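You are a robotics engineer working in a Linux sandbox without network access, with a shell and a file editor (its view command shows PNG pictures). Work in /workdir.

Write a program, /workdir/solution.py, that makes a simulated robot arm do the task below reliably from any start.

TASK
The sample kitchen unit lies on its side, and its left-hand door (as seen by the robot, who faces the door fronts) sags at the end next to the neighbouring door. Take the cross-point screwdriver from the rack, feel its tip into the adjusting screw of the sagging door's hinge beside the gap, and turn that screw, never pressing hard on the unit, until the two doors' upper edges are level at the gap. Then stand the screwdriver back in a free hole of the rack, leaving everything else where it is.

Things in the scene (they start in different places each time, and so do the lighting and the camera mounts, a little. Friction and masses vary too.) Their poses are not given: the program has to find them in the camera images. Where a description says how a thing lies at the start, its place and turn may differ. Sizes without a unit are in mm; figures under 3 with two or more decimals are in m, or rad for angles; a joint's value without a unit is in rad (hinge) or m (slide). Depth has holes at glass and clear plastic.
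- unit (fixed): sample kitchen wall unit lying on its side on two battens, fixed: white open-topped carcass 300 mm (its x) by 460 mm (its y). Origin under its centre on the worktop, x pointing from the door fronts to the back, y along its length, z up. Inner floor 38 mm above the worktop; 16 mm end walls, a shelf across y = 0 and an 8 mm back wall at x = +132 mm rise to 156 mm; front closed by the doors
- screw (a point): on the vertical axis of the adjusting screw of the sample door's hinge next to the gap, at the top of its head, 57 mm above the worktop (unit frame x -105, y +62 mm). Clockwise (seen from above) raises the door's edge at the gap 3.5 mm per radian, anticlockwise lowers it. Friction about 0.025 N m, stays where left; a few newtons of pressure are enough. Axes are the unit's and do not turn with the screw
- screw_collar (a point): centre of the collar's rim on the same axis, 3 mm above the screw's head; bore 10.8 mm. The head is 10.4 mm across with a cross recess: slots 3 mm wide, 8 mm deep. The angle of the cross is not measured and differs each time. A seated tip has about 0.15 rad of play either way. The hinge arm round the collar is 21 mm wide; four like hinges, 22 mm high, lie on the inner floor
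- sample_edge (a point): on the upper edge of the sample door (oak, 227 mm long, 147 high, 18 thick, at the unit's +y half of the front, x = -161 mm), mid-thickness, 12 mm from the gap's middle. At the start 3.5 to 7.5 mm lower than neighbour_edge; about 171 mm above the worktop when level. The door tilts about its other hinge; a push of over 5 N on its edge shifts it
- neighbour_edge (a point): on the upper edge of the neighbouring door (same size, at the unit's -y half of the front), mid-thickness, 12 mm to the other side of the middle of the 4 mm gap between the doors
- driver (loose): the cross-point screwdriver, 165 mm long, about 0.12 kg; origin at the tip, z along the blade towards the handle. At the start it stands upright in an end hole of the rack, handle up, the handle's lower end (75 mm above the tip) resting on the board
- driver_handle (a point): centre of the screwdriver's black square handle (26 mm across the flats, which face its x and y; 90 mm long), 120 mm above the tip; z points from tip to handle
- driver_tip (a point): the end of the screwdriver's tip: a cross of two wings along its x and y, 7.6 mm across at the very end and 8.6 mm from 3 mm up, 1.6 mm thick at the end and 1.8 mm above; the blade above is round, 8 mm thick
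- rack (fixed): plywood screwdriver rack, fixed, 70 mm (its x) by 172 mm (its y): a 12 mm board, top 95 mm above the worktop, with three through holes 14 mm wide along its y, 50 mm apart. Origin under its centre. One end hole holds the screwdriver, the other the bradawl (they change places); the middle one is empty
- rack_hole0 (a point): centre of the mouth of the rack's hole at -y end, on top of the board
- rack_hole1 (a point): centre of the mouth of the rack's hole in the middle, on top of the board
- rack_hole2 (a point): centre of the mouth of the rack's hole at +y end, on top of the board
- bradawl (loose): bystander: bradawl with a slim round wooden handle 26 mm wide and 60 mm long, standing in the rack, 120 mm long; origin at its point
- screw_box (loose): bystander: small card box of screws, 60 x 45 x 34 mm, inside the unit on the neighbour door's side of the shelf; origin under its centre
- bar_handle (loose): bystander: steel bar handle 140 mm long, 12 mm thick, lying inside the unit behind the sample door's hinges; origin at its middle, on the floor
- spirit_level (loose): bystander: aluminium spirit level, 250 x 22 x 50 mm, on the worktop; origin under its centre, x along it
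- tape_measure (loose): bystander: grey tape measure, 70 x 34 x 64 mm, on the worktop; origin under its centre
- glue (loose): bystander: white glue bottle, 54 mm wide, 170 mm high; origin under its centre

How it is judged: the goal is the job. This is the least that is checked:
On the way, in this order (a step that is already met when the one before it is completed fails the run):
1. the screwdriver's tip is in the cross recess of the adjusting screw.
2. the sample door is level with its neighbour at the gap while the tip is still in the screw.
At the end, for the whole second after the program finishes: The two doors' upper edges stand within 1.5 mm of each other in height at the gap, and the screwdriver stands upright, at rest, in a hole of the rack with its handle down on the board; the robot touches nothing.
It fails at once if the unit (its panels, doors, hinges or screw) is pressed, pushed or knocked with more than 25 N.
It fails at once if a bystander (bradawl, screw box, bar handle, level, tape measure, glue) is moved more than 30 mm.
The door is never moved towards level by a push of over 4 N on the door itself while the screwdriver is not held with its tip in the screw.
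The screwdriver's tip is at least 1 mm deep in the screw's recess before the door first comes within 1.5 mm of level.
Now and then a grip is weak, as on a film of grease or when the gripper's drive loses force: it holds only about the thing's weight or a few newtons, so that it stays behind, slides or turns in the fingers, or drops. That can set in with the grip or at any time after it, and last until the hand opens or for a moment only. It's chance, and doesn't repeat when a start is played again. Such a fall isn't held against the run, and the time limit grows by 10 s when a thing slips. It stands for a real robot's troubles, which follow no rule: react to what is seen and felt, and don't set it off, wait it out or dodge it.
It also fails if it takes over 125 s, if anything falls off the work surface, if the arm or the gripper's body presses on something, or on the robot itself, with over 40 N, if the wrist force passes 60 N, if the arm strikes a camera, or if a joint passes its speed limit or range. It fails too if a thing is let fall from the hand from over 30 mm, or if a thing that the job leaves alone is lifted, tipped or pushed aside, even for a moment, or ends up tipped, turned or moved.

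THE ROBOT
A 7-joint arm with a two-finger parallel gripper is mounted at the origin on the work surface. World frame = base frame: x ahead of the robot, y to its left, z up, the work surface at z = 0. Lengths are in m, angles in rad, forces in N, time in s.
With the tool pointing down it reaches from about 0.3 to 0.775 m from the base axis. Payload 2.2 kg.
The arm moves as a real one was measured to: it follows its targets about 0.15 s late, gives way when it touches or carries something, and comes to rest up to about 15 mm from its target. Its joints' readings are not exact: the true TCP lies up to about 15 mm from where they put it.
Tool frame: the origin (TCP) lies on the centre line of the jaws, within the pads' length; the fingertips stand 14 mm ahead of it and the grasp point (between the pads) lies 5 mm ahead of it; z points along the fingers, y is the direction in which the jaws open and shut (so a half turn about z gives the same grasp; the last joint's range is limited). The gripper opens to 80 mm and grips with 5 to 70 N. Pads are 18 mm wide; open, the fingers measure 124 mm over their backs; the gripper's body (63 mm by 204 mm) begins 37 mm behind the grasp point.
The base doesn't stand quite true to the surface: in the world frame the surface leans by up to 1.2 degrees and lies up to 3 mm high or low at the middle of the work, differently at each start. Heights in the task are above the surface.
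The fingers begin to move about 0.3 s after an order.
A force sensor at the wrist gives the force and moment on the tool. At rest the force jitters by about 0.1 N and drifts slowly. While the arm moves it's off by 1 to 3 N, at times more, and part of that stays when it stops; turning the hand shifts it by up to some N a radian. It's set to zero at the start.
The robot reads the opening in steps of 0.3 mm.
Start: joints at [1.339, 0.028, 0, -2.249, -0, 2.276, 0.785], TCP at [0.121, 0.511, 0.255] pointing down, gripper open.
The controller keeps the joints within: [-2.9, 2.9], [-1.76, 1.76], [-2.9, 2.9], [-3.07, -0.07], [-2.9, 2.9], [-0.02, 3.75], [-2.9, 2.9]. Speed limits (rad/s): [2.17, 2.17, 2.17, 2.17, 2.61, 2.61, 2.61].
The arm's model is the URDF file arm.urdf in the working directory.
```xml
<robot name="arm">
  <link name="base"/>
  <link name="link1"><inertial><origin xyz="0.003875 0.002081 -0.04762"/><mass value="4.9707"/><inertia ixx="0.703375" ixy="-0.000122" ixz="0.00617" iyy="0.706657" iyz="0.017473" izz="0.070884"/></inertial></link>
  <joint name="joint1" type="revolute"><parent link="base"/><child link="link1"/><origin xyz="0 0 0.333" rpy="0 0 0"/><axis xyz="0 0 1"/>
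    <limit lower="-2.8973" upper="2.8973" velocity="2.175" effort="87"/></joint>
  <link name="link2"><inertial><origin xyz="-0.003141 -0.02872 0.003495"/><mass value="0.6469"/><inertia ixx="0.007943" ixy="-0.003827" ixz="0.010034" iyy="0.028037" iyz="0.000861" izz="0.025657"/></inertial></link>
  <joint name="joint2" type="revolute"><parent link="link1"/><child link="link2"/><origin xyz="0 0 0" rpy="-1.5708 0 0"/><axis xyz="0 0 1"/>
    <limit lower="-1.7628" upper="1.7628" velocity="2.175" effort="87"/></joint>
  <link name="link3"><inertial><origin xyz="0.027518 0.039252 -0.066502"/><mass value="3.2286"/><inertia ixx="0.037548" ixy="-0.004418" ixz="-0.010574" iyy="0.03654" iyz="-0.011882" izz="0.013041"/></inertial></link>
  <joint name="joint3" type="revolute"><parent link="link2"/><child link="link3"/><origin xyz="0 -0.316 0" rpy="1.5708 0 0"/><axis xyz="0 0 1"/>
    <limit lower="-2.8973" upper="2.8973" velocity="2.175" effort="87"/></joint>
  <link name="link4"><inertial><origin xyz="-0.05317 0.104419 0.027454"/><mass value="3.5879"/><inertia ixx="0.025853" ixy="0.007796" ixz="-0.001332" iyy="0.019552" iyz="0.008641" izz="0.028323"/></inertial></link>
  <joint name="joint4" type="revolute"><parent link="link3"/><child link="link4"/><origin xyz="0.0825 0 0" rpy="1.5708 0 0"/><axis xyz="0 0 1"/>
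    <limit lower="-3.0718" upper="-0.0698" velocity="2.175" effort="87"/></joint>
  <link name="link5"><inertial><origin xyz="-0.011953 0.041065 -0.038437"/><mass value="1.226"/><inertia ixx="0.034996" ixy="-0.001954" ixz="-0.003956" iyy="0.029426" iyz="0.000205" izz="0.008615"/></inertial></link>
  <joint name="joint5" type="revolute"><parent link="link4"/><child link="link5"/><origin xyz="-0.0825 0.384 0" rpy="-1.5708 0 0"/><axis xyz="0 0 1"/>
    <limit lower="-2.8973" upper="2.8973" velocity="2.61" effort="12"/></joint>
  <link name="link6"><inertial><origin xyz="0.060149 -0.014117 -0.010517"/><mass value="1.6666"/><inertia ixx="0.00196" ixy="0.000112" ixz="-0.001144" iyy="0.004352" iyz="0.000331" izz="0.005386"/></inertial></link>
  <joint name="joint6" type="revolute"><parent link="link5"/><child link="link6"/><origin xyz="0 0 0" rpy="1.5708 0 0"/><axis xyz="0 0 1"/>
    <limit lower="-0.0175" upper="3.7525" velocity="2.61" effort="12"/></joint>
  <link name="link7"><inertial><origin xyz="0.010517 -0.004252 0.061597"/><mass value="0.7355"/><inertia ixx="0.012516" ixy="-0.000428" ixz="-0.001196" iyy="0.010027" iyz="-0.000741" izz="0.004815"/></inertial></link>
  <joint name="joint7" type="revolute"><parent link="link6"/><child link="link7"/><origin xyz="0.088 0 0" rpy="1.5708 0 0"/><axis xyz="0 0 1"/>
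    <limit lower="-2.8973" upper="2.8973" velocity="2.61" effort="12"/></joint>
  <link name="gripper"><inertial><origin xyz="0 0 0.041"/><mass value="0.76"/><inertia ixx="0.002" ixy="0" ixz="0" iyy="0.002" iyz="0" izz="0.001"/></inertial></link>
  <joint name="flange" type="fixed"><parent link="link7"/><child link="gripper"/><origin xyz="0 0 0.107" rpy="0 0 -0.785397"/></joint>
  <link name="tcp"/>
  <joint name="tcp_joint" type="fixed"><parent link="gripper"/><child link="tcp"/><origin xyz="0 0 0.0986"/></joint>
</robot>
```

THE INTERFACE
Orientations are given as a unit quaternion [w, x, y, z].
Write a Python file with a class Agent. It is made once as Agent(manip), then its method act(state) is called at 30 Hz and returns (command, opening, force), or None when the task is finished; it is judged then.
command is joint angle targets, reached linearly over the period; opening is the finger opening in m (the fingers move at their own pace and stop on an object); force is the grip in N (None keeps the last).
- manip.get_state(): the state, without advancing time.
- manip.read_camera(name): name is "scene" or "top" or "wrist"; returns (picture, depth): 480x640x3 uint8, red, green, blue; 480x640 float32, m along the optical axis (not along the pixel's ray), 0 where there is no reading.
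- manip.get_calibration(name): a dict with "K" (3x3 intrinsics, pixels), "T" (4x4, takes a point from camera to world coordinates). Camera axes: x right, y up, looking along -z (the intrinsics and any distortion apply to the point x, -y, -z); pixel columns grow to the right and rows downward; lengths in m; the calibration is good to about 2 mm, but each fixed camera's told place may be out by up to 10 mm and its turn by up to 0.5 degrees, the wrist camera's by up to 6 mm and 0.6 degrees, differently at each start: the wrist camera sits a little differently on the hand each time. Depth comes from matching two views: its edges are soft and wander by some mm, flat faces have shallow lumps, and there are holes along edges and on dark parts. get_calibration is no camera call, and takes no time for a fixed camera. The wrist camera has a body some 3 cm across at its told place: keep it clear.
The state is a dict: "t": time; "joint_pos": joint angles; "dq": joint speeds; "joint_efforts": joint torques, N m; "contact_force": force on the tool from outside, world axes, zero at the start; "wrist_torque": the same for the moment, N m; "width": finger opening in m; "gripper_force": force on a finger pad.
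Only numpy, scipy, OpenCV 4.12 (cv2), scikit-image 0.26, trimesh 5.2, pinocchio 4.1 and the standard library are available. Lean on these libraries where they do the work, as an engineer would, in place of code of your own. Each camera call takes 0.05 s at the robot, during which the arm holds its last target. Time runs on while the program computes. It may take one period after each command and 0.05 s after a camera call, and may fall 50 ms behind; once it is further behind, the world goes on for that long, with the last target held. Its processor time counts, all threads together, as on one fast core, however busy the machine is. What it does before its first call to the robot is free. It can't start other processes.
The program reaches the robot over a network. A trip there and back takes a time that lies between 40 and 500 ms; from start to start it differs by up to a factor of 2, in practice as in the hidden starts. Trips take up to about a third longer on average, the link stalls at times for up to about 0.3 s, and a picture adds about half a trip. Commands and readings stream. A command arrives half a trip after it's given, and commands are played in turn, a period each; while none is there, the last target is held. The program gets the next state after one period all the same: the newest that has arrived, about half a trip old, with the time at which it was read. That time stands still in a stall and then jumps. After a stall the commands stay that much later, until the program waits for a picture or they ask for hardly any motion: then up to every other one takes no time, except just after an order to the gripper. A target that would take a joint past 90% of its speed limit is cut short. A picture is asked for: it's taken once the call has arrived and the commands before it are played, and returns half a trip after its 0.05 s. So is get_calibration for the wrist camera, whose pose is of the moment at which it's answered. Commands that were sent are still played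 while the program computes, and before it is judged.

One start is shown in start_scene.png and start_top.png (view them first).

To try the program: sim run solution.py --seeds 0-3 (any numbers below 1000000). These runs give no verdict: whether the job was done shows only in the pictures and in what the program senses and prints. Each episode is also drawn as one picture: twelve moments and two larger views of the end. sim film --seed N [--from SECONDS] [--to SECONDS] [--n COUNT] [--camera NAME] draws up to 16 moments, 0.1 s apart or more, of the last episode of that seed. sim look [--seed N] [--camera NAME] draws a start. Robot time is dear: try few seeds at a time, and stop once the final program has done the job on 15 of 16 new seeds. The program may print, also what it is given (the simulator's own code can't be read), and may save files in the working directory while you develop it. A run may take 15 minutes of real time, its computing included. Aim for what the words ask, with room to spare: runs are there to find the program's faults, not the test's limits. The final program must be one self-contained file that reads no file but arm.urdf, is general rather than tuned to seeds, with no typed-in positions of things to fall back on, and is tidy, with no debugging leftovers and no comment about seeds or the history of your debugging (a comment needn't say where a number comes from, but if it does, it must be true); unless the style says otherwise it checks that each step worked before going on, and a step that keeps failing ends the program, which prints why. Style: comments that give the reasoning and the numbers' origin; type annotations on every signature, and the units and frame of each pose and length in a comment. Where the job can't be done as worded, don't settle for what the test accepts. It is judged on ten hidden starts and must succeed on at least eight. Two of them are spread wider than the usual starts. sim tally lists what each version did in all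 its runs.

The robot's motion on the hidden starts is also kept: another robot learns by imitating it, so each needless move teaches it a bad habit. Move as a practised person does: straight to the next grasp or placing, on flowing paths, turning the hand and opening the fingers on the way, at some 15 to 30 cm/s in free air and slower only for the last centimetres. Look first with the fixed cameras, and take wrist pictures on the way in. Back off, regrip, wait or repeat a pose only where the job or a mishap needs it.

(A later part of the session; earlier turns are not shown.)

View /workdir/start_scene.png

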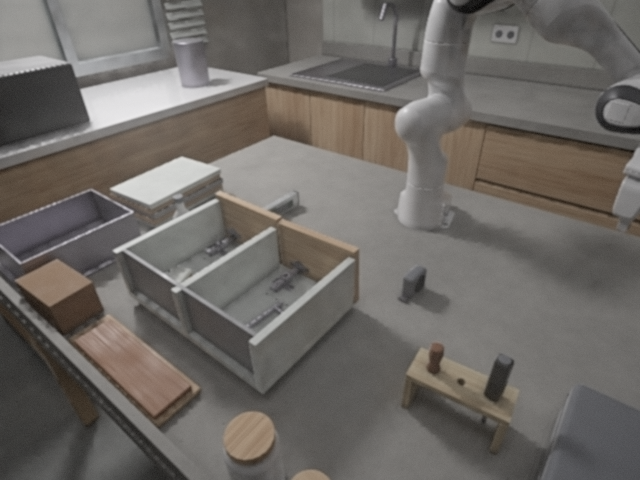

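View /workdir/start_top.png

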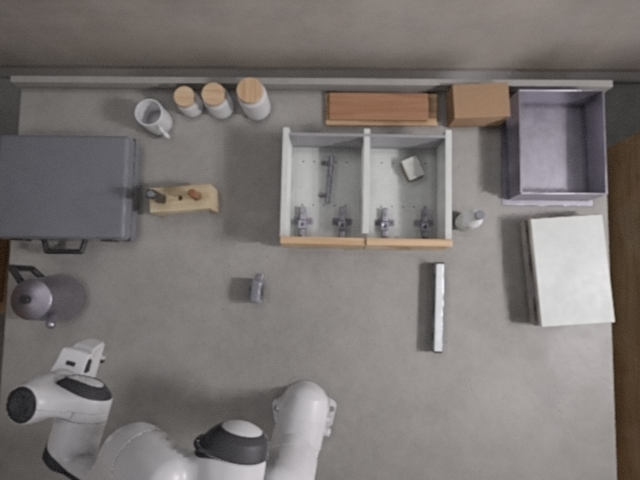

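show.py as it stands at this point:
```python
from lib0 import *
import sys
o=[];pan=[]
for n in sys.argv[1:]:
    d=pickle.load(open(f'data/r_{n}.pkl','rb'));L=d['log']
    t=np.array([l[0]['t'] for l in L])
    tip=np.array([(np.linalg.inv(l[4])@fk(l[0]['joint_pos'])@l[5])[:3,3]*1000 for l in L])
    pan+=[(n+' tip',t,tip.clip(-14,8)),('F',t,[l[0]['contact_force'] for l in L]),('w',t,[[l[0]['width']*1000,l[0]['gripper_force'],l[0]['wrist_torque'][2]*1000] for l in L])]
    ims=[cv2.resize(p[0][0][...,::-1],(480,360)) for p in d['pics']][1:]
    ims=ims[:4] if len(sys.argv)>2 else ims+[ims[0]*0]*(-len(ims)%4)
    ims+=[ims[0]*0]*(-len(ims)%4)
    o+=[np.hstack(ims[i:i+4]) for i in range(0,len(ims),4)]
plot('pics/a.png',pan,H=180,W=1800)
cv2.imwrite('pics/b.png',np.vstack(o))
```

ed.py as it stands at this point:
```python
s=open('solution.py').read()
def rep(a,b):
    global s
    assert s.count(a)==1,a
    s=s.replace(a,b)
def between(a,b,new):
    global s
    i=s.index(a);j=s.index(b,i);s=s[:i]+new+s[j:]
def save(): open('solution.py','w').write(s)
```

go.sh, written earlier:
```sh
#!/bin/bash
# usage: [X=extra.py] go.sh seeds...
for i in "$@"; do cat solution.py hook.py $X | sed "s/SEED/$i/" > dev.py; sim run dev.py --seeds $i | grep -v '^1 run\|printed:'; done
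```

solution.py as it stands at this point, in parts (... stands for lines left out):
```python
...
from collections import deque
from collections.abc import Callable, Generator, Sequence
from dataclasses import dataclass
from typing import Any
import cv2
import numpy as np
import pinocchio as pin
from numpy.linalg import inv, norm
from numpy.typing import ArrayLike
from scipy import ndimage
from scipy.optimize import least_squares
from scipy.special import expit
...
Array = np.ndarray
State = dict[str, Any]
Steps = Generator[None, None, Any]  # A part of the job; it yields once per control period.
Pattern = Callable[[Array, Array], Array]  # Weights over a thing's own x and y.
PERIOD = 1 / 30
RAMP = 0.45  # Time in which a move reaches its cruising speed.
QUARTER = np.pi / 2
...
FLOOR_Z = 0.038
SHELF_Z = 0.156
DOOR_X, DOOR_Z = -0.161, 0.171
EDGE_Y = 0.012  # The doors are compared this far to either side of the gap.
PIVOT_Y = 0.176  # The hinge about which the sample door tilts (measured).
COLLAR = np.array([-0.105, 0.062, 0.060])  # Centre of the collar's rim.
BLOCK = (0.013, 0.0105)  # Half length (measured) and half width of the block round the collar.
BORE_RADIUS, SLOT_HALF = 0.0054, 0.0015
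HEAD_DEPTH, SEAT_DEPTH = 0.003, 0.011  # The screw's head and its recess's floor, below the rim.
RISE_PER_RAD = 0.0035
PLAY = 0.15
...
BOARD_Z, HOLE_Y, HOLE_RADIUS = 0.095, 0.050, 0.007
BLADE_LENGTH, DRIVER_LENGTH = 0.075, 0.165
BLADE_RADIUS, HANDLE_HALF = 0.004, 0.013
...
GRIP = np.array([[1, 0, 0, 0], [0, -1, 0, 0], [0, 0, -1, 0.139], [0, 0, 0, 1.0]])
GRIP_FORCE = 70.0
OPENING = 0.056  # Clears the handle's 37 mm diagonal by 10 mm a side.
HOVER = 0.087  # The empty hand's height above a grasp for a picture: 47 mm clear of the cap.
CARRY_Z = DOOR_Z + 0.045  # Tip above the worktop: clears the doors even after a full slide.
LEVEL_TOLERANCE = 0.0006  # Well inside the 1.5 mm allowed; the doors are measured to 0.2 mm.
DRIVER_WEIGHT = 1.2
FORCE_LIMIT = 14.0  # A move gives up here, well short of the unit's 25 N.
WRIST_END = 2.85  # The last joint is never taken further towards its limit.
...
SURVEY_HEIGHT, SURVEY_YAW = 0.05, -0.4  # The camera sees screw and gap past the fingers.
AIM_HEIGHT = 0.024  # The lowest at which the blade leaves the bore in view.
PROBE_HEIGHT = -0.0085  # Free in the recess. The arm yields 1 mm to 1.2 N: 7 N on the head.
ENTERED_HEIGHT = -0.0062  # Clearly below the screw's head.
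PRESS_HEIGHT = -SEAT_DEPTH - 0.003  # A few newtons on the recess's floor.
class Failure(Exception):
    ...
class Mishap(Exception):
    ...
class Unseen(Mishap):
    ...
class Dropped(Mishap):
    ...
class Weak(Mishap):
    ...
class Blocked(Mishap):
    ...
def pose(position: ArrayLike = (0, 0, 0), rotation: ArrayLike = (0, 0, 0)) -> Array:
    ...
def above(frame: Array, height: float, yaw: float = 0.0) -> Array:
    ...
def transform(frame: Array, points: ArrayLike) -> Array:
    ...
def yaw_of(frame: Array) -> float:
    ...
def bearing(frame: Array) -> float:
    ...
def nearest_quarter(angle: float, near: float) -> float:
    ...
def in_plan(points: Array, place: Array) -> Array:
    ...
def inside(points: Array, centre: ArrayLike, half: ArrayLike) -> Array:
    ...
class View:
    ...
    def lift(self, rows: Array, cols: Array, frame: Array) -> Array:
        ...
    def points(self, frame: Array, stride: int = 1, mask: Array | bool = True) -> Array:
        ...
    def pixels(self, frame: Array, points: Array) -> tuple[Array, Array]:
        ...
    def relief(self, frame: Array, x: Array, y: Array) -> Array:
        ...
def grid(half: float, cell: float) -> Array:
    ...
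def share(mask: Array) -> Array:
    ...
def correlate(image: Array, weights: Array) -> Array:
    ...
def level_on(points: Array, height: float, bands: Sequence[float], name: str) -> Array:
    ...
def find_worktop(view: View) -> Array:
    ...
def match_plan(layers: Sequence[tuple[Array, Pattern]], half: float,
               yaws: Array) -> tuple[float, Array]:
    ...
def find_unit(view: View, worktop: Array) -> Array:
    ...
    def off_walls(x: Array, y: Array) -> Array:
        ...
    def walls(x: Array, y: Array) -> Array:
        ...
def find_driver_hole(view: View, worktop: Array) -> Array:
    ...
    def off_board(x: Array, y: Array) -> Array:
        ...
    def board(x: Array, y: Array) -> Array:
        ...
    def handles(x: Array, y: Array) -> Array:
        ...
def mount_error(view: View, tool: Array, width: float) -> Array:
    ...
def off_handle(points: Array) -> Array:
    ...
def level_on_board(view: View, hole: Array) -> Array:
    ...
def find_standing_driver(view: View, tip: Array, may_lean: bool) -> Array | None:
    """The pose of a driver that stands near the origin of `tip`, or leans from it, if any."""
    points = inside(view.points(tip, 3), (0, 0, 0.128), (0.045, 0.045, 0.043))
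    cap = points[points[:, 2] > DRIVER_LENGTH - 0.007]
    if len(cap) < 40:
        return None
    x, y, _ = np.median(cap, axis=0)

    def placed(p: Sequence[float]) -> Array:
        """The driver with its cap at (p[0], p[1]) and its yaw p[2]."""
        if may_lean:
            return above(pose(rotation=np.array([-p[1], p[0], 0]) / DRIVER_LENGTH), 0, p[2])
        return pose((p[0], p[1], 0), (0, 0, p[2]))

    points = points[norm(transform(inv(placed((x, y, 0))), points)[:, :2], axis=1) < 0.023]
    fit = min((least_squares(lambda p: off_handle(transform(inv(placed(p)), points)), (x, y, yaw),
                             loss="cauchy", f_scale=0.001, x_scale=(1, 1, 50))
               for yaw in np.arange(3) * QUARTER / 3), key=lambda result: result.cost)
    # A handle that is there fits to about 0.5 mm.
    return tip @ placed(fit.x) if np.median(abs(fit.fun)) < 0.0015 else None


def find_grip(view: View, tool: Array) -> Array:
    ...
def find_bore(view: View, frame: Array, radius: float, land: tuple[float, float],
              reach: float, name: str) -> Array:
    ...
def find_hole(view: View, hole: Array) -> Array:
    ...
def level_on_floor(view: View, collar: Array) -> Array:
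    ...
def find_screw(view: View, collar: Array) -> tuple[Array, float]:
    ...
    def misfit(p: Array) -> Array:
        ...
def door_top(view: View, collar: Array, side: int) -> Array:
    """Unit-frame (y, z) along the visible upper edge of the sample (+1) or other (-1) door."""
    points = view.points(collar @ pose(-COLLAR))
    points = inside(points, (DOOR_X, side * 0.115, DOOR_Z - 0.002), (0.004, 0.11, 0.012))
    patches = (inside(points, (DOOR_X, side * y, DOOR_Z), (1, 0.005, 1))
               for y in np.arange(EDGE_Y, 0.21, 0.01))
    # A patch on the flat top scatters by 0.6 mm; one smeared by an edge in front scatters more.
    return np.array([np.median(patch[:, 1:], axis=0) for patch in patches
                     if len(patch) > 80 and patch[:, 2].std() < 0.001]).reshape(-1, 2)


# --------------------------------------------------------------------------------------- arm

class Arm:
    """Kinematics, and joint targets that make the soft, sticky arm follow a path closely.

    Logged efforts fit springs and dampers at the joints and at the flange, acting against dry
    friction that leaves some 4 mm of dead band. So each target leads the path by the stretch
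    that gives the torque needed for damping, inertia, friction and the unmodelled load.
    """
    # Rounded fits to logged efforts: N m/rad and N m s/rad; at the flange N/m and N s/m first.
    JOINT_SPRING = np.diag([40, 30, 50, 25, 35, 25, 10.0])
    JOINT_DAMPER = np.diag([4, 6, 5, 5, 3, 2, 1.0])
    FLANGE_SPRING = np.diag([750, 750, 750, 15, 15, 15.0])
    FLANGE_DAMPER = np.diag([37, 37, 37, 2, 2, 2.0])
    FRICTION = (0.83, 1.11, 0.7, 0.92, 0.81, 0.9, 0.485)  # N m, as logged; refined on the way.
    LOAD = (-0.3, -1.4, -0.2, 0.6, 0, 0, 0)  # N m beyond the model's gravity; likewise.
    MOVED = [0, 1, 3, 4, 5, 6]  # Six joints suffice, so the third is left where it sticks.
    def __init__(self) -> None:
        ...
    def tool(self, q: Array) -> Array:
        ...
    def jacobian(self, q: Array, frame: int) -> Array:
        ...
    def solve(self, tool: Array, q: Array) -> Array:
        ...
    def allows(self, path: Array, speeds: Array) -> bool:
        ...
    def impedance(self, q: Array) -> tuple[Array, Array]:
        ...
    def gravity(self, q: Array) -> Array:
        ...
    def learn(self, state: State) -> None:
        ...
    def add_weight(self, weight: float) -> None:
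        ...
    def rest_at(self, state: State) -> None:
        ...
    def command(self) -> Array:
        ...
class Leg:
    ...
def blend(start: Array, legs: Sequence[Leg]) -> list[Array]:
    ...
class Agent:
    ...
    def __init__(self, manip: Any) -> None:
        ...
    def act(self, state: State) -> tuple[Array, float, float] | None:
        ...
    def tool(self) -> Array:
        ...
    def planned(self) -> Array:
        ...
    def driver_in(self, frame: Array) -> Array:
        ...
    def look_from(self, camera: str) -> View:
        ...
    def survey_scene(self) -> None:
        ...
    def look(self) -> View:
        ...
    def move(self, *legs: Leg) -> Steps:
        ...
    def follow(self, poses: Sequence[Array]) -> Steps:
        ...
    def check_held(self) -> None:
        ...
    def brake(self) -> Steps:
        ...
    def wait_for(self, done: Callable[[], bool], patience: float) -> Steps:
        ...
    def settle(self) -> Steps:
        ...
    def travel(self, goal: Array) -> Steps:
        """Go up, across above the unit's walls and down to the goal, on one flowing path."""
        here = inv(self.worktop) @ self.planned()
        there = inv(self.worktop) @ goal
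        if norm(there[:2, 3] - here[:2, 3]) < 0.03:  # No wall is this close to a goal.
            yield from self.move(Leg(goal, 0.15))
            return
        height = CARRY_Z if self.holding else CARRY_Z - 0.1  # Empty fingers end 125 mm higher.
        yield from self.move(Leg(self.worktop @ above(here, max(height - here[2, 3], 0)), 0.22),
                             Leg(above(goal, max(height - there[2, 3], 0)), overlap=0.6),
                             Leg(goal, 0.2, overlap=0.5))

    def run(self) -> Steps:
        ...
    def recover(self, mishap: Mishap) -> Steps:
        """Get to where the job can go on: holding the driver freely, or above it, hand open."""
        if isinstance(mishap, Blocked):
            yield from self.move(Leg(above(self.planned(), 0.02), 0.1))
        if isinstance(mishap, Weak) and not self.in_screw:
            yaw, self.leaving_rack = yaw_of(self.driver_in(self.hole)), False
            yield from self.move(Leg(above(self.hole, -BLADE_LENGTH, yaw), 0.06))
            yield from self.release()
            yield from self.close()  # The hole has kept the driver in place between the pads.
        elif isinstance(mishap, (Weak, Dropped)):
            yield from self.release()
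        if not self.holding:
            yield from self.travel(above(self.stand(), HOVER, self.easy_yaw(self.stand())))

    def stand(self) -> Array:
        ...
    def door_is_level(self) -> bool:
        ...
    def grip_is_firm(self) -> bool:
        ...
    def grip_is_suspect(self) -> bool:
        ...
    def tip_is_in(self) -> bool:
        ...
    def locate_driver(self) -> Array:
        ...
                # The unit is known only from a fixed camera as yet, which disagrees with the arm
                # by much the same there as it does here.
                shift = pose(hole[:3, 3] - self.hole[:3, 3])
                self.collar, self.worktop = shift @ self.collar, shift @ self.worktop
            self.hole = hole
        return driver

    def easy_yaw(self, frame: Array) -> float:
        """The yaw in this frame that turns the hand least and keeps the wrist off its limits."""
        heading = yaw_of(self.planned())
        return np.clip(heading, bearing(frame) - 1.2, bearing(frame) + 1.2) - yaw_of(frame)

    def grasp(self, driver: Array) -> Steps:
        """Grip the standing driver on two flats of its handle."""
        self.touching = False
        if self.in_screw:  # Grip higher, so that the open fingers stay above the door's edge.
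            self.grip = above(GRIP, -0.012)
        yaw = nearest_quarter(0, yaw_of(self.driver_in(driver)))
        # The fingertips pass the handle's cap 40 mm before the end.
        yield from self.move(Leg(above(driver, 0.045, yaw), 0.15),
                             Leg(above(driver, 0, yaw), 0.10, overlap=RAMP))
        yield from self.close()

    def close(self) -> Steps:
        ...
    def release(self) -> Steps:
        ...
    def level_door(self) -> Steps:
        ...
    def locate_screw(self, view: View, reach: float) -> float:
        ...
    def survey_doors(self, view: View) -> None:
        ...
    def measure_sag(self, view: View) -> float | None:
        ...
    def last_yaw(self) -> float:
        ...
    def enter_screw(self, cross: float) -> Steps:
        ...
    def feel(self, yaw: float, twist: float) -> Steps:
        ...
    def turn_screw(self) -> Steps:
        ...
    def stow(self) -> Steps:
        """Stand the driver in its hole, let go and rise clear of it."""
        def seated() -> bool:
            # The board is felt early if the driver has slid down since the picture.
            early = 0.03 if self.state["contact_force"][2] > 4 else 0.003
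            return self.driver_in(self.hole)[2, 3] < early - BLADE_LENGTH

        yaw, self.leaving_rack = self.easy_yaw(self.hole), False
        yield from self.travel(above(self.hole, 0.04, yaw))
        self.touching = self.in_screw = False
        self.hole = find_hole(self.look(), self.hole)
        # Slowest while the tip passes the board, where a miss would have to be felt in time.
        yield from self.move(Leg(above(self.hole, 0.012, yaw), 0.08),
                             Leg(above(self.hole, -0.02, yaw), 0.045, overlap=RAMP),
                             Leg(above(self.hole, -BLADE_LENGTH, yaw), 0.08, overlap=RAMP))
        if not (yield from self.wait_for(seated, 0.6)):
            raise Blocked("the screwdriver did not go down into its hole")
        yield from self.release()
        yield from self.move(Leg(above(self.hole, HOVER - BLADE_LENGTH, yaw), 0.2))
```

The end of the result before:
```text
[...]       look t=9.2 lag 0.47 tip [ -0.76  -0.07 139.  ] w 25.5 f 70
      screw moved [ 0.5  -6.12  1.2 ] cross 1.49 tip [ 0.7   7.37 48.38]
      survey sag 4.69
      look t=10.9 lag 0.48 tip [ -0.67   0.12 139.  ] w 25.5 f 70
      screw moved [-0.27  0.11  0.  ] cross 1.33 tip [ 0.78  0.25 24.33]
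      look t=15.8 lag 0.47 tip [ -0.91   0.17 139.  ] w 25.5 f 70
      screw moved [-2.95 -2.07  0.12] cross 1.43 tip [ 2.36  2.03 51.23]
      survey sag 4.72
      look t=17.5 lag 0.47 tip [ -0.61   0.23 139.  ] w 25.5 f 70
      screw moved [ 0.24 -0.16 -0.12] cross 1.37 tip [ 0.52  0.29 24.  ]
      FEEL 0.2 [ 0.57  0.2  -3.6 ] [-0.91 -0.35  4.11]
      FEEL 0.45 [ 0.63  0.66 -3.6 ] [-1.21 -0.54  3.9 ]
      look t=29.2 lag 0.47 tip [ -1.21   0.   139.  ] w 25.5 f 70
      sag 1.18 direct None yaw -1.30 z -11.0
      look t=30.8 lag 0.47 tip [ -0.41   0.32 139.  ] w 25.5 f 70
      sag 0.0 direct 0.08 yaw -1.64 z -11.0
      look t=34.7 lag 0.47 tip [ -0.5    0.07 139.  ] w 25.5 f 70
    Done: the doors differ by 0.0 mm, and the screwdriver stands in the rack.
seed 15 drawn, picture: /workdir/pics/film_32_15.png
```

```bash
cd /workdir; sim film --seed 14 --from 17.5 --to 24.5 --n 12 --camera wrist; cp $(ls -t pics/*.png | head -1) pics/c.png; sim film --seed 14 --from 17.5 --to 24.5 --n 12; cp $(ls -t pics/film*.png | head -1) pics/d.png; python3 show.py 14
```

View /workdir/pics/c.png

View /workdir/pics/d.png

```text
picture: /workdir/pics/part_0_14.png
picture: /workdir/pics/part_1_14.png
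```

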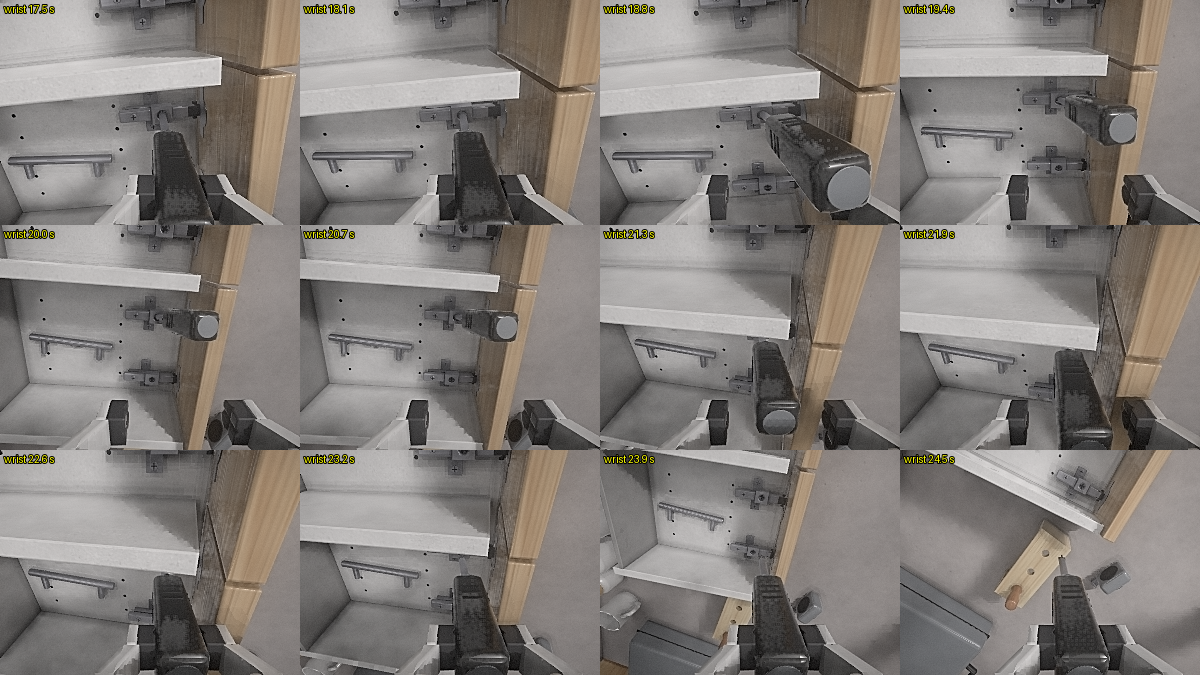

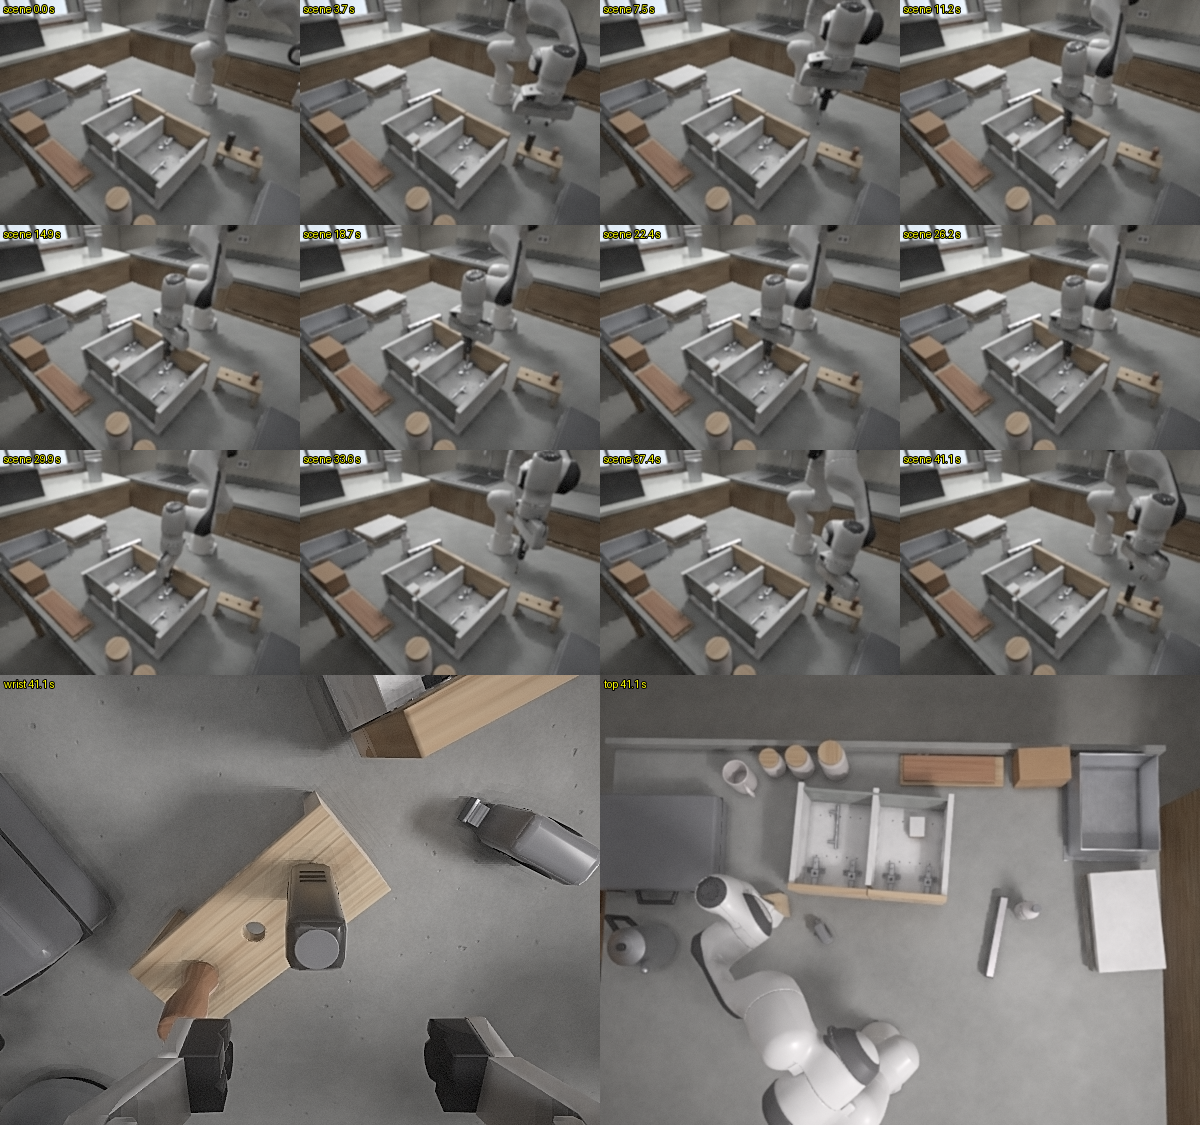

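```bash
cd /workdir; python3 - <<'E'
from ed import *
rep('''    points = inside(view.points(tip, 3), (0, 0, 0.128), (0.045, 0.045, 0.043))
    cap = points[points[:, 2] > DRIVER_LENGTH - 0.007]
''','''    # In the screw it may lean by 0.3 rad, which takes its cap 50 mm aside and 8 mm down.
    points = inside(view.points(tip, 3), (0, 0, 0.128), (0.065, 0.065, 0.043))
    cap = points[points[:, 2] > DRIVER_LENGTH - (0.015 if may_lean else 0.007)]
''')
rep("above(GRIP, -0.012)","above(GRIP, -0.017)")
between("        if norm(there[:2, 3] - here","    def run(",'''
        def raised(rise: float) -> Array:
            return self.worktop @ pose((0, 0, max(rise, 0))) @ here

        if norm(there[:2, 3] - here[:2, 3]) < 0.03:  # No wall is this close to a goal.
            # The tip must be out of the recess before the hand turns.
            yield from self.move(Leg(raised(min(there[2, 3] - here[2, 3], 0.02)), 0.15),
                                 Leg(goal, 0.15, overlap=0.4))
            return
        height = CARRY_Z if self.holding else CARRY_Z - 0.1  # Empty fingers end 125 mm higher.
        yield from self.move(Leg(raised(height - here[2, 3]), 0.22),
                             Leg(above(goal, max(height - there[2, 3], 0)), overlap=0.6),
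                             Leg(goal, 0.2, overlap=0.5))

''')
between("    def easy_yaw(","    def grasp(",'''    def easy_yaw(self, frame: Array, spare: float) -> float:
        """The yaw in this frame that turns the hand least, with `spare` left in the wrist."""
        swing = WRIST_END - np.pi / 4 - spare  # At pi / 4 the tool's x points away from the base.
        heading = np.clip(yaw_of(self.planned()), bearing(frame) - swing, bearing(frame) + swing)
        return heading - yaw_of(frame)

''')
rep('''            yield from self.travel(above(self.stand(), HOVER, self.easy_yaw(self.stand())))''','''            yaw = self.easy_yaw(self.stand(), 0.9)  # Room to turn to the handle's nearest flats.
            yield from self.travel(above(self.stand(), HOVER, yaw))''')
rep("self.easy_yaw(self.hole)","self.easy_yaw(self.hole, 0.3)")
rep("FRICTION = (0.83, 1.11, 0.7, 0.92, 0.81, 0.9, 0.485)","FRICTION = (0.82, 1.11, 0.7, 0.9, 0.81, 0.92, 0.49)")
save()
E
cat >> hook.py <<'E'
_C=Agent
class Agent(_C):
    _w=False
    def act(s,st):
        w=s.holding and st['gripper_force']<60
        if w!=s._w: print('  WEAK' if w else '  weak over','t=%.1f'%st['t'],'%.1f'%st['gripper_force'])
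        s._w=w
        return super().act(st)
E
sed -n '/^class Agent/,$p' solution.py; awk 'length>100{print FILENAME": "FNR}' solution.py
./go.sh 20 21 22 23 24 25 26 27 | grep -v 'look t\|drawn\|screw moved'
```

```text
class Agent:
    """Does the job as one generator, which `act` advances by a period at a time."""

    def __init__(self, manip: Any) -> None:
        self.manip = manip
        self.arm = Arm()
        self.state: State = {}
        self.opening = OPENING
        self.grip = GRIP  # The driver's pose in the tool frame, as planned or as last seen.
        self.holding = False
        self.touching = False  # Whether the efforts may include a contact.
        self.lag = 0.0  # From giving a command to reading its effect.
        self.intrinsics = np.eye(3)  # The wrist camera's, and its pose in the tool frame.
        self.mount = np.eye(4)
        self.mount_checked = False
        # World poses, as last seen: the worktop, the collar's rim (with the unit's axes) and
        # the mouth of the driver's hole (with the rack's).
        self.worktop = self.collar = self.hole = np.eye(4)
        # Unit-frame heights, once measured: the neighbour's edge, and the sample's at its pivot.
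        self.neighbour_z: float | None = None
        self.pivot_z: float | None = None
        self.sag: float | None = None  # How far the sample door is too low, if known.
        self.in_screw = False  # Whether the driver last stood in the screw, not in the rack.
        self.leaving_rack = False  # Whether it is on its way from the rack, not back to it.
        self.slips = 0  # How often the driver was seen to have shifted in the present grip.
        self.job = self.run()

    def act(self, state: State) -> tuple[Array, float, float] | None:
        """The next joint target, finger opening and grip force, or None at the end."""
        self.state = state
        if not self.touching:
            self.arm.learn(state)
        try:
            next(self.job)
        except StopIteration:
            return None
        except (Failure, Mishap) as reason:
            print(f"Stopped: {reason}.")
            return None
        return self.arm.command(), self.opening, GRIP_FORCE

    def tool(self) -> Array:
        """The tool's pose by the newest joint readings."""
        return self.arm.tool(self.state["joint_pos"])

    def planned(self) -> Array:
        """The held driver's pose at the path's present point, which the readings trail."""
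        return self.arm.tool(self.arm.q) @ self.grip

    def driver_in(self, frame: Array) -> Array:
        """The held driver's pose in the given frame."""
        return inv(frame) @ self.tool() @ self.grip

    def look_from(self, camera: str) -> View:
        """A picture from a fixed camera."""
        calibration = self.manip.get_calibration(camera)
        return View(*self.manip.read_camera(camera), calibration["K"], calibration["T"])

    def survey_scene(self) -> None:
        """Find the worktop, the screw and the driver's hole, to within some 20 mm."""
        for camera in ("top", "scene", "top"):
            view = self.look_from(camera)
            try:
                self.worktop = find_worktop(view)
                self.collar = find_unit(view, self.worktop) @ pose(COLLAR)
                self.hole = find_driver_hole(view, self.worktop)
                return
            except Unseen as reason:
                print(f"In the {camera} camera, {reason}.")
        raise Failure("neither fixed camera shows the unit and the rack")

    def look(self) -> View:
        """A wrist picture. It is taken once all commands are played, so the arm is at rest."""
        asked = self.state["t"]
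        rgb, depth = self.manip.read_camera("wrist")
        self.state = self.manip.get_state()
        # A picture takes a trip and a half, and a command shows about 0.1 s after one trip.
        self.lag = min((self.state["t"] - asked) / 1.5, 0.7) + 0.1
        self.arm.rest_at(self.state)
        view = View(rgb, depth, self.intrinsics, self.tool() @ self.mount)
        if not self.mount_checked:  # The first picture is taken with the fingers empty.
            self.mount = pose(-mount_error(view, self.tool(), self.state["width"])) @ self.mount
            view.camera, self.mount_checked = self.tool() @ self.mount, True
        self.check_held()
        if self.holding:
            grip = find_grip(view, self.tool())
            self.slips += int(norm(grip[:3, 3] - self.grip[:3, 3]) > 0.005)
            self.grip = grip
        return view

    def move(self, *legs: Leg) -> Steps:
        """Take the driver, or the place for it between the fingers, along the legs."""
        yield from self.follow(blend(self.planned(), legs))

    def follow(self, poses: Sequence[Array]) -> Steps:
        """Take the driver through poses a period apart, watching the grip and the force."""
        arm, path = self.arm, [self.arm.q]
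        for driver in poses:
            path.append(arm.solve(driver @ inv(self.grip), path[-1]))
        path = np.array(path + [path[-1]] * 2)  # Two periods at rest take the friction lead off.
        speeds = np.gradient(path, PERIOD, axis=0)
        accelerations = np.gradient(speeds, PERIOD, axis=0)
        if not arm.allows(path, speeds):
            raise Failure("a move lies beyond the arm's limits")
        limit = max(FORCE_LIMIT, norm(self.state["contact_force"]) + 5)
        excess = 0
        for arm.q, arm.speed, arm.acceleration in zip(path, speeds, accelerations):
            yield
            excess = excess + 1 if norm(self.state["contact_force"]) > limit else 0
            if excess == 2:  # One reading alone may be noise.
                arm.q = np.array(self.state["joint_pos"])
                arm.speed = arm.acceleration = np.zeros(7)
                yield from self.settle()
                raise Blocked("a move was blocked")
            try:
                self.check_held()
            except Mishap:
                yield from self.brake()
                raise

    def check_held(self) -> None:
        """Raise if the driver is gone, or is weakly held as it is about to leave the rack."""
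        if not self.holding:
            return
        if self.state["width"] < HANDLE_HALF:
            raise Dropped("the screwdriver has left the fingers")
        tip = (inv(self.hole) @ self.planned())[:3, 3]
        # Braking takes 35 mm at most, so the blade then still reaches through the board.
        if self.leaving_rack and tip[2] < -0.045 and norm(tip[:2]) < 0.01 and not self.grip_is_firm():
            raise Weak("the grip has gone weak in the rack")

    def brake(self) -> Steps:
        """Bring a move to a smooth early stop."""
        arm, periods = self.arm, 9
        arm.acceleration = -arm.speed / (periods * PERIOD)
        for _ in range(periods):
            arm.speed = arm.speed + arm.acceleration * PERIOD
            arm.q = arm.q + arm.speed * PERIOD
            yield
        arm.speed = arm.acceleration = np.zeros(7)

    def wait_for(self, done: Callable[[], bool], patience: float) -> Steps:
        """Hold still until the readings, which come late, show `done`; return whether they do."""
        due = self.state["t"] + self.lag + patience
        while not done() and self.state["t"] < due:
            yield
        return done()

    def settle(self) -> Steps:
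        """Hold still until the readings show the end of the last move."""
        yield from self.wait_for(lambda: False, 0.3)

    def travel(self, goal: Array) -> Steps:
        """Go up, across above the unit's walls and down to the goal, on one flowing path."""
        here = inv(self.worktop) @ self.planned()
        there = inv(self.worktop) @ goal

        def raised(rise: float) -> Array:
            return self.worktop @ pose((0, 0, max(rise, 0))) @ here

        if norm(there[:2, 3] - here[:2, 3]) < 0.03:  # No wall is this close to a goal.
            # The tip must be out of the recess before the hand turns.
            yield from self.move(Leg(raised(min(there[2, 3] - here[2, 3], 0.02)), 0.15),
                                 Leg(goal, 0.15, overlap=0.4))
            return
        height = CARRY_Z if self.holding else CARRY_Z - 0.1  # Empty fingers end 125 mm higher.
        yield from self.move(Leg(raised(height - here[2, 3]), 0.22),
                             Leg(above(goal, max(height - there[2, 3], 0)), overlap=0.6),
                             Leg(goal, 0.2, overlap=0.5))

    def run(self) -> Steps:
        """The whole job. After a mishap it is taken up again from what the cameras show."""
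        self.arm.q = np.array(self.state["joint_pos"])
        wrist = self.manip.get_calibration("wrist")
        self.intrinsics, self.mount = wrist["K"], inv(self.tool()) @ wrist["T"]
        self.survey_scene()
        # The hand's turn lies between that at the start and that needed at the unit.
        yaw = bearing(self.hole) - 0.2 - yaw_of(self.hole)
        yield from self.move(Leg(above(self.hole, HOVER - BLADE_LENGTH, yaw)))
        mishap = None
        for _ in range(8):
            try:
                if mishap is not None:
                    yield from self.recover(mishap)
                    mishap = None
                if not self.holding:
                    driver = self.locate_driver()
                    if self.door_is_level() and not self.in_screw:
                        print(f"Done: the doors differ by {abs(self.sag) * 1000:.1f} mm, "
                              "and the screwdriver stands in the rack.")
                        return
                    yield from self.grasp(driver)
                yield from self.level_door()
                yield from self.stow()
            except Mishap as reason:
                print(f"At {self.state['t']:.1f} s, {reason}.")
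                mishap = reason
        raise Failure(f"repeated tries have not finished the job ({mishap or 'weak grip'})")

    def recover(self, mishap: Mishap) -> Steps:
        """Get to where the job can go on: holding the driver freely, or above it, hand open."""
        if isinstance(mishap, Blocked):
            yield from self.move(Leg(above(self.planned(), 0.02), 0.1))
        if isinstance(mishap, Weak) and not self.in_screw:
            yaw, self.leaving_rack = yaw_of(self.driver_in(self.hole)), False
            yield from self.move(Leg(above(self.hole, -BLADE_LENGTH, yaw), 0.06))
            yield from self.release()
            yield from self.close()  # The hole has kept the driver in place between the pads.
        elif isinstance(mishap, (Weak, Dropped)):
            yield from self.release()
        if not self.holding:
            yaw = self.easy_yaw(self.stand(), 0.9)  # Room to turn to the handle's nearest flats.
            yield from self.travel(above(self.stand(), HOVER, yaw))

    def stand(self) -> Array:
        """The pose of the tip's place where the driver last stood, in the screw or the rack."""
        return above(self.collar, -SEAT_DEPTH) if self.in_screw else above(self.hole, -BLADE_LENGTH)

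    def door_is_level(self) -> bool:
        """Whether the door was seen to be level since the screw was last touched."""
        return self.sag is not None and abs(self.sag) < LEVEL_TOLERANCE

    def grip_is_firm(self) -> bool:
        """Whether the pads press on the handle's flats; a sound grip reads within 2% of its order."""
        return (self.state["gripper_force"] > 0.85 * GRIP_FORCE
                and abs(self.state["width"] - 2 * HANDLE_HALF) < 0.002)

    def grip_is_suspect(self) -> bool:
        """Whether the pads have lost force or the driver keeps shifting between them."""
        return self.slips > 1 or not self.grip_is_firm()

    def tip_is_in(self) -> bool:
        """Whether the tip is down in the screw's recess."""
        tip = self.driver_in(self.collar)[:3, 3]
        return tip[2] < ENTERED_HEIGHT and norm(tip[:2]) < BORE_RADIUS

    def locate_driver(self) -> Array:
        """The pose of the driver that stands below the empty hand, from a wrist picture."""
        view = self.look()
        tip = self.stand() if self.in_screw else above(level_on_board(view, self.hole), -BLADE_LENGTH)
        driver = find_standing_driver(view, tip, may_lean=self.in_screw)
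        if driver is None:
            raise Unseen("the screwdriver does not stand where it should")
        if not self.in_screw:
            tip[:3, 3] = driver[:3, 3]
            hole = above(tip, BLADE_LENGTH)
            if self.neighbour_z is None:
                # The unit is known only from a fixed camera as yet, which disagrees with the arm
                # by much the same there as it does here.
                shift = pose(hole[:3, 3] - self.hole[:3, 3])
                self.collar, self.worktop = shift @ self.collar, shift @ self.worktop
            self.hole = hole
        return driver

    def easy_yaw(self, frame: Array, spare: float) -> float:
        """The yaw in this frame that turns the hand least, with `spare` left in the wrist."""
        swing = WRIST_END - np.pi / 4 - spare  # At pi / 4 the tool's x points away from the base.
        heading = np.clip(yaw_of(self.planned()), bearing(frame) - swing, bearing(frame) + swing)
        return heading - yaw_of(frame)

    def grasp(self, driver: Array) -> Steps:
        """Grip the standing driver on two flats of its handle."""
        self.touching = False
        if self.in_screw:  # Grip higher, so that the open fingers stay above the door's edge.
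            self.grip = above(GRIP, -0.017)
        yaw = nearest_quarter(0, yaw_of(self.driver_in(driver)))
        # The fingertips pass the handle's cap 40 mm before the end.
        yield from self.move(Leg(above(driver, 0.045, yaw), 0.15),
                             Leg(above(driver, 0, yaw), 0.10, overlap=RAMP))
        yield from self.close()

    def close(self) -> Steps:
        """Close the fingers on the handle between them, again if the grip is not firm."""
        self.touching, self.leaving_rack = True, not self.in_screw
        for _ in range(3):
            self.opening = 0.0
            if (yield from self.wait_for(self.grip_is_firm, 1.2)):
                self.holding, self.touching, self.slips = True, False, 0
                self.arm.add_weight(DRIVER_WEIGHT)
                return
            print("The grip is not firm; gripping again.")
            yield from self.release()
        raise Failure("the screwdriver cannot be gripped firmly")

    def release(self) -> Steps:
        """Open the fingers."""
        if self.holding:
            self.arm.add_weight(-DRIVER_WEIGHT)
        self.opening, self.holding, self.grip = OPENING, False, GRIP
        if not (yield from self.wait_for(lambda: self.state["width"] > 0.034, 2.0)):
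            raise Failure("the fingers do not open")

    def level_door(self) -> Steps:
        """Level the door, or return early if the driver needs a fresh grip in the rack first."""
        for attempt in range(5):
            if self.door_is_level():
                return
            yield from self.travel(above(self.collar, SURVEY_HEIGHT, SURVEY_YAW))
            self.touching = False
            view = self.look()
            cross = self.locate_screw(view, 0.03)
            self.survey_doors(view)
            if self.door_is_level():
                return
            if attempt > 0 and self.grip_is_suspect():
                print("The grip has gone weak; taking a fresh one in the rack.")
                return
            if (yield from self.enter_screw(cross)):
                yield from self.turn_screw()
        if not self.door_is_level():
            raise Failure("the door is not level after five tries at the screw")

    def locate_screw(self, view: View, reach: float) -> float:
        """Correct the collar's pose by up to `reach`; return the cross's yaw in the unit frame."""
        rough = find_bore(view, level_on_floor(view, self.collar), BORE_RADIUS, BLOCK, reach, "screw")
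        self.collar, cross = find_screw(view, rough)
        return cross

    def survey_doors(self, view: View) -> None:
        """Measure both doors' upper edges, from a picture that shows the gap."""
        sample, neighbour = door_top(view, self.collar, 1), door_top(view, self.collar, -1)
        if len(sample) < 3 or len(neighbour) < 1:
            raise Unseen("the doors' upper edges are not in view")
        self.neighbour_z = np.median(neighbour[:3, 1])
        edge_z, self.pivot_z = np.polyval(np.polyfit(*sample.T, 1), (EDGE_Y, PIVOT_Y))
        self.sag = self.neighbour_z - edge_z

    def measure_sag(self, view: View) -> float | None:
        """The sag, from whatever shows of the sample door's edge, which tilts about its pivot."""
        y, z = door_top(view, self.collar, 1).T
        lever = (PIVOT_Y - y) / (PIVOT_Y - EDGE_Y)
        if lever @ lever < 0.5:
            return None
        return self.neighbour_z - self.pivot_z - lever @ (z - self.pivot_z) / (lever @ lever)

    def last_yaw(self) -> float:
        """The driver's yaw, in the unit frame, at which the wrist can turn no further clockwise."""
        return yaw_of(self.driver_in(self.collar)) - (WRIST_END - self.state["joint_pos"][6])

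    def enter_screw(self, cross: float) -> Steps:
        """Feel the tip into the recess; return whether it is in."""
        # Of the cross's four fits, take the one whose turn ends just short of the wrist's limit,
        # because the camera then faces the door's edge.
        turn = max(self.sag, 0) / RISE_PER_RAD + PLAY
        yaw = nearest_quarter(cross, self.last_yaw() + 0.1 + turn + QUARTER / 2)
        yield from self.move(Leg(above(self.collar, AIM_HEIGHT, yaw), 0.06))
        yaw = nearest_quarter(self.locate_screw(self.look(), 0.008), yaw)
        self.touching = self.in_screw = True
        yield from self.move(Leg(above(self.collar, 0.006, yaw), 0.03),
                             Leg(above(self.collar, PROBE_HEIGHT, yaw), 0.02, overlap=RAMP))
        for twist in (0.2, 0.45, 0.8):
            if (yield from self.wait_for(self.tip_is_in, 0.2)):
                return True
            if self.driver_in(self.collar)[2, 3] > -HEAD_DEPTH / 2:  # It is on the collar's rim.
                break
            yield from self.feel(yaw, twist)
        return (yield from self.wait_for(self.tip_is_in, 0.2))

    def feel(self, yaw: float, twist: float) -> Steps:
        """Circle and twist the tip lightly on the screw's head, where the collar keeps it in."""
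        poses = []
        for phase in np.linspace(0, 1, round((0.9 + 5.5 * twist) / PERIOD)):
            swell, angle = np.sin(np.pi * phase) ** 2, 4 * np.pi * phase
            # The arm's give takes up about half of the 2 mm radius. Rising 2 mm eases the load.
            offset = 0.002 * swell * np.array([np.cos(angle), np.sin(angle), 1])
            poses.append(above(self.collar @ pose(offset), PROBE_HEIGHT,
                               yaw + twist * swell * np.sin(angle)))
        yield from self.follow(poses)

    def turn_screw(self) -> Steps:
        """Turn the seated tip by what the sag calls for, and trim by what the camera then shows."""
        yaw = yaw_of(inv(self.collar) @ self.planned())
        flank = 0.0  # Where the wings stand in their play: +1 on the clockwise flanks.
        for _ in range(3):
            sag, self.sag = self.sag, None
            turn = sag / RISE_PER_RAD + PLAY * (np.sign(sag) - flank)
            flank, start, yaw = np.sign(sag), yaw, max(yaw - turn, self.last_yaw())
            yield from self.move(Leg(above(self.collar, PRESS_HEIGHT, start), 0.02),
                                 Leg(above(self.collar, PRESS_HEIGHT, yaw), overlap=0.55,
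                                     turn_rate=1.1))
            view = self.look()
            # The blade now hides the screw, but the tip marks its axis. Turning the hand shifts
            # the view by 3 mm at most; a tip further off has slipped out.
            self.collar = level_on_floor(view, self.collar)
            shift = self.driver_in(self.collar)[:2, 3].clip(-0.003, 0.003)
            self.collar = self.collar @ pose((*shift, 0))
            self.sag = self.measure_sag(view)
            if (self.sag is None or self.door_is_level() or abs(self.sag) > 0.8 * abs(sag)
                    or (self.sag > 0 and yaw < self.last_yaw() + 0.05) or not self.grip_is_firm()):
                break
        # Take the wings off the flanks, so that the tip comes out without dragging on the screw.
        yield from self.move(Leg(above(self.collar, -SEAT_DEPTH + 0.002, yaw + flank * PLAY * 0.7)))
        if self.grip_is_suspect() and self.tip_is_in():
            raise Weak("the grip has gone weak in the screw")

    def stow(self) -> Steps:
        """Stand the driver in its hole, let go and rise clear of it."""
        def seated() -> bool:
            # The board is felt early if the driver has slid down since the picture.
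            early = 0.03 if self.state["contact_force"][2] > 4 else 0.003
            return self.driver_in(self.hole)[2, 3] < early - BLADE_LENGTH

        yaw, self.leaving_rack = self.easy_yaw(self.hole, 0.3), False
        yield from self.travel(above(self.hole, 0.04, yaw))
        self.touching = self.in_screw = False
        self.hole = find_hole(self.look(), self.hole)
        # Slowest while the tip passes the board, where a miss would have to be felt in time.
        yield from self.move(Leg(above(self.hole, 0.012, yaw), 0.08),
                             Leg(above(self.hole, -0.02, yaw), 0.045, overlap=RAMP),
                             Leg(above(self.hole, -BLADE_LENGTH, yaw), 0.08, overlap=RAMP))
        if not (yield from self.wait_for(seated, 0.6)):
            raise Blocked("the screwdriver did not go down into its hole")
        yield from self.release()
        yield from self.move(Leg(above(self.hole, HOVER - BLADE_LENGTH, yaw), 0.2))
solution.py: 717
solution.py: 812
solution.py: 828
solution.py: 903
seed 20: ran (25.93 s, 0.85 s of it while the program computed)
  peaks (forces smoothed over 0.04 s; joint_speed as a share of its limit): {'wrist_N': 5.24, 'joint_speed': 0.49}
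      survey sag 5.02
      sag 0.3 direct 0.12 yaw -1.55 z -11.1
    Done: the doors differ by 0.3 mm, and the screwdriver stands in the rack.
seed 21: ran (29.54 s, 0.88 s of it while the program computed)
  peaks (forces smoothed over 0.04 s; joint_speed as a share of its limit): {'wrist_N': 6.96, 'joint_speed': 0.64}
      survey sag 5.56
      sag 0.11 direct 0.18 yaw -1.91 z -11.2
    Done: the doors differ by 0.1 mm, and the screwdriver stands in the rack.
seed 22: ran (27.55 s, 0.89 s of it while the program computed)
  peaks (forces smoothed over 0.04 s; joint_speed as a share of its limit): {'wrist_N': 5.25, 'joint_speed': 0.64}
      survey sag 5.93
      sag 0.37 direct 0.31 yaw -1.86 z -11.0
    Done: the doors differ by 0.4 mm, and the screwdriver stands in the rack.
seed 23: ran (28.74 s, 0.81 s of it while the program computed)
  peaks (forces smoothed over 0.04 s; joint_speed as a share of its limit): {'wrist_N': 4.48, 'joint_speed': 0.61}
      survey sag 5.43
      sag 0.05 direct 0.05 yaw -1.89 z -11.7
    Done: the doors differ by 0.1 mm, and the screwdriver stands in the rack.
seed 24: ran (28.92 s, 1.07 s of it while the program computed)
  peaks (forces smoothed over 0.04 s; joint_speed as a share of its limit): {'wrist_N': 4.33, 'joint_speed': 0.64}
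    At 10.2 s, the doors' upper edges are not in view.
      survey sag 5.17
      sag 0.14 direct 0.2 yaw -1.72 z -11.1
    Done: the doors differ by 0.1 mm, and the screwdriver stands in the rack.
seed 25: ran (30.06 s, 0.93 s of it while the program computed)
  peaks (forces smoothed over 0.04 s; joint_speed as a share of its limit): {'wrist_N': 3.31, 'joint_speed': 0.51}
      WEAK t=6.0 56.5
    At 6.2 s, the grip has gone weak in the rack.
      weak over t=7.2 54.1
      survey sag 6.18
      sag 0.05 direct 0.07 yaw -1.64 z -11.0
    Done: the doors differ by 0.0 mm, and the screwdriver stands in the rack.
seed 26: ran (45.1 s, 1.07 s of it while the program computed)
  peaks (forces smoothed over 0.04 s; joint_speed as a share of its limit): {'wrist_N': 8.15, 'joint_speed': 0.55}
      survey sag 4.62
      sag 0.23 direct 0.23 yaw -1.72 z -7.8
    At 24.0 s, the screwdriver did not go down into its hole.
    At 30.1 s, the screwdriver did not go down into its hole.
    At 36.2 s, the screwdriver did not go down into its hole.
    Done: the doors differ by 0.2 mm, and the screwdriver stands in the rack.
seed 27: ran (28.79 s, 0.88 s of it while the program computed)
  peaks (forces smoothed over 0.04 s; joint_speed as a share of its limit): {'wrist_N': 6.01, 'joint_speed': 0.43}
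      survey sag 4.50
      sag 0.09 direct 0.31 yaw -1.81 z -11.6
    Done: the doors differ by 0.1 mm, and the screwdriver stands in the rack.
```

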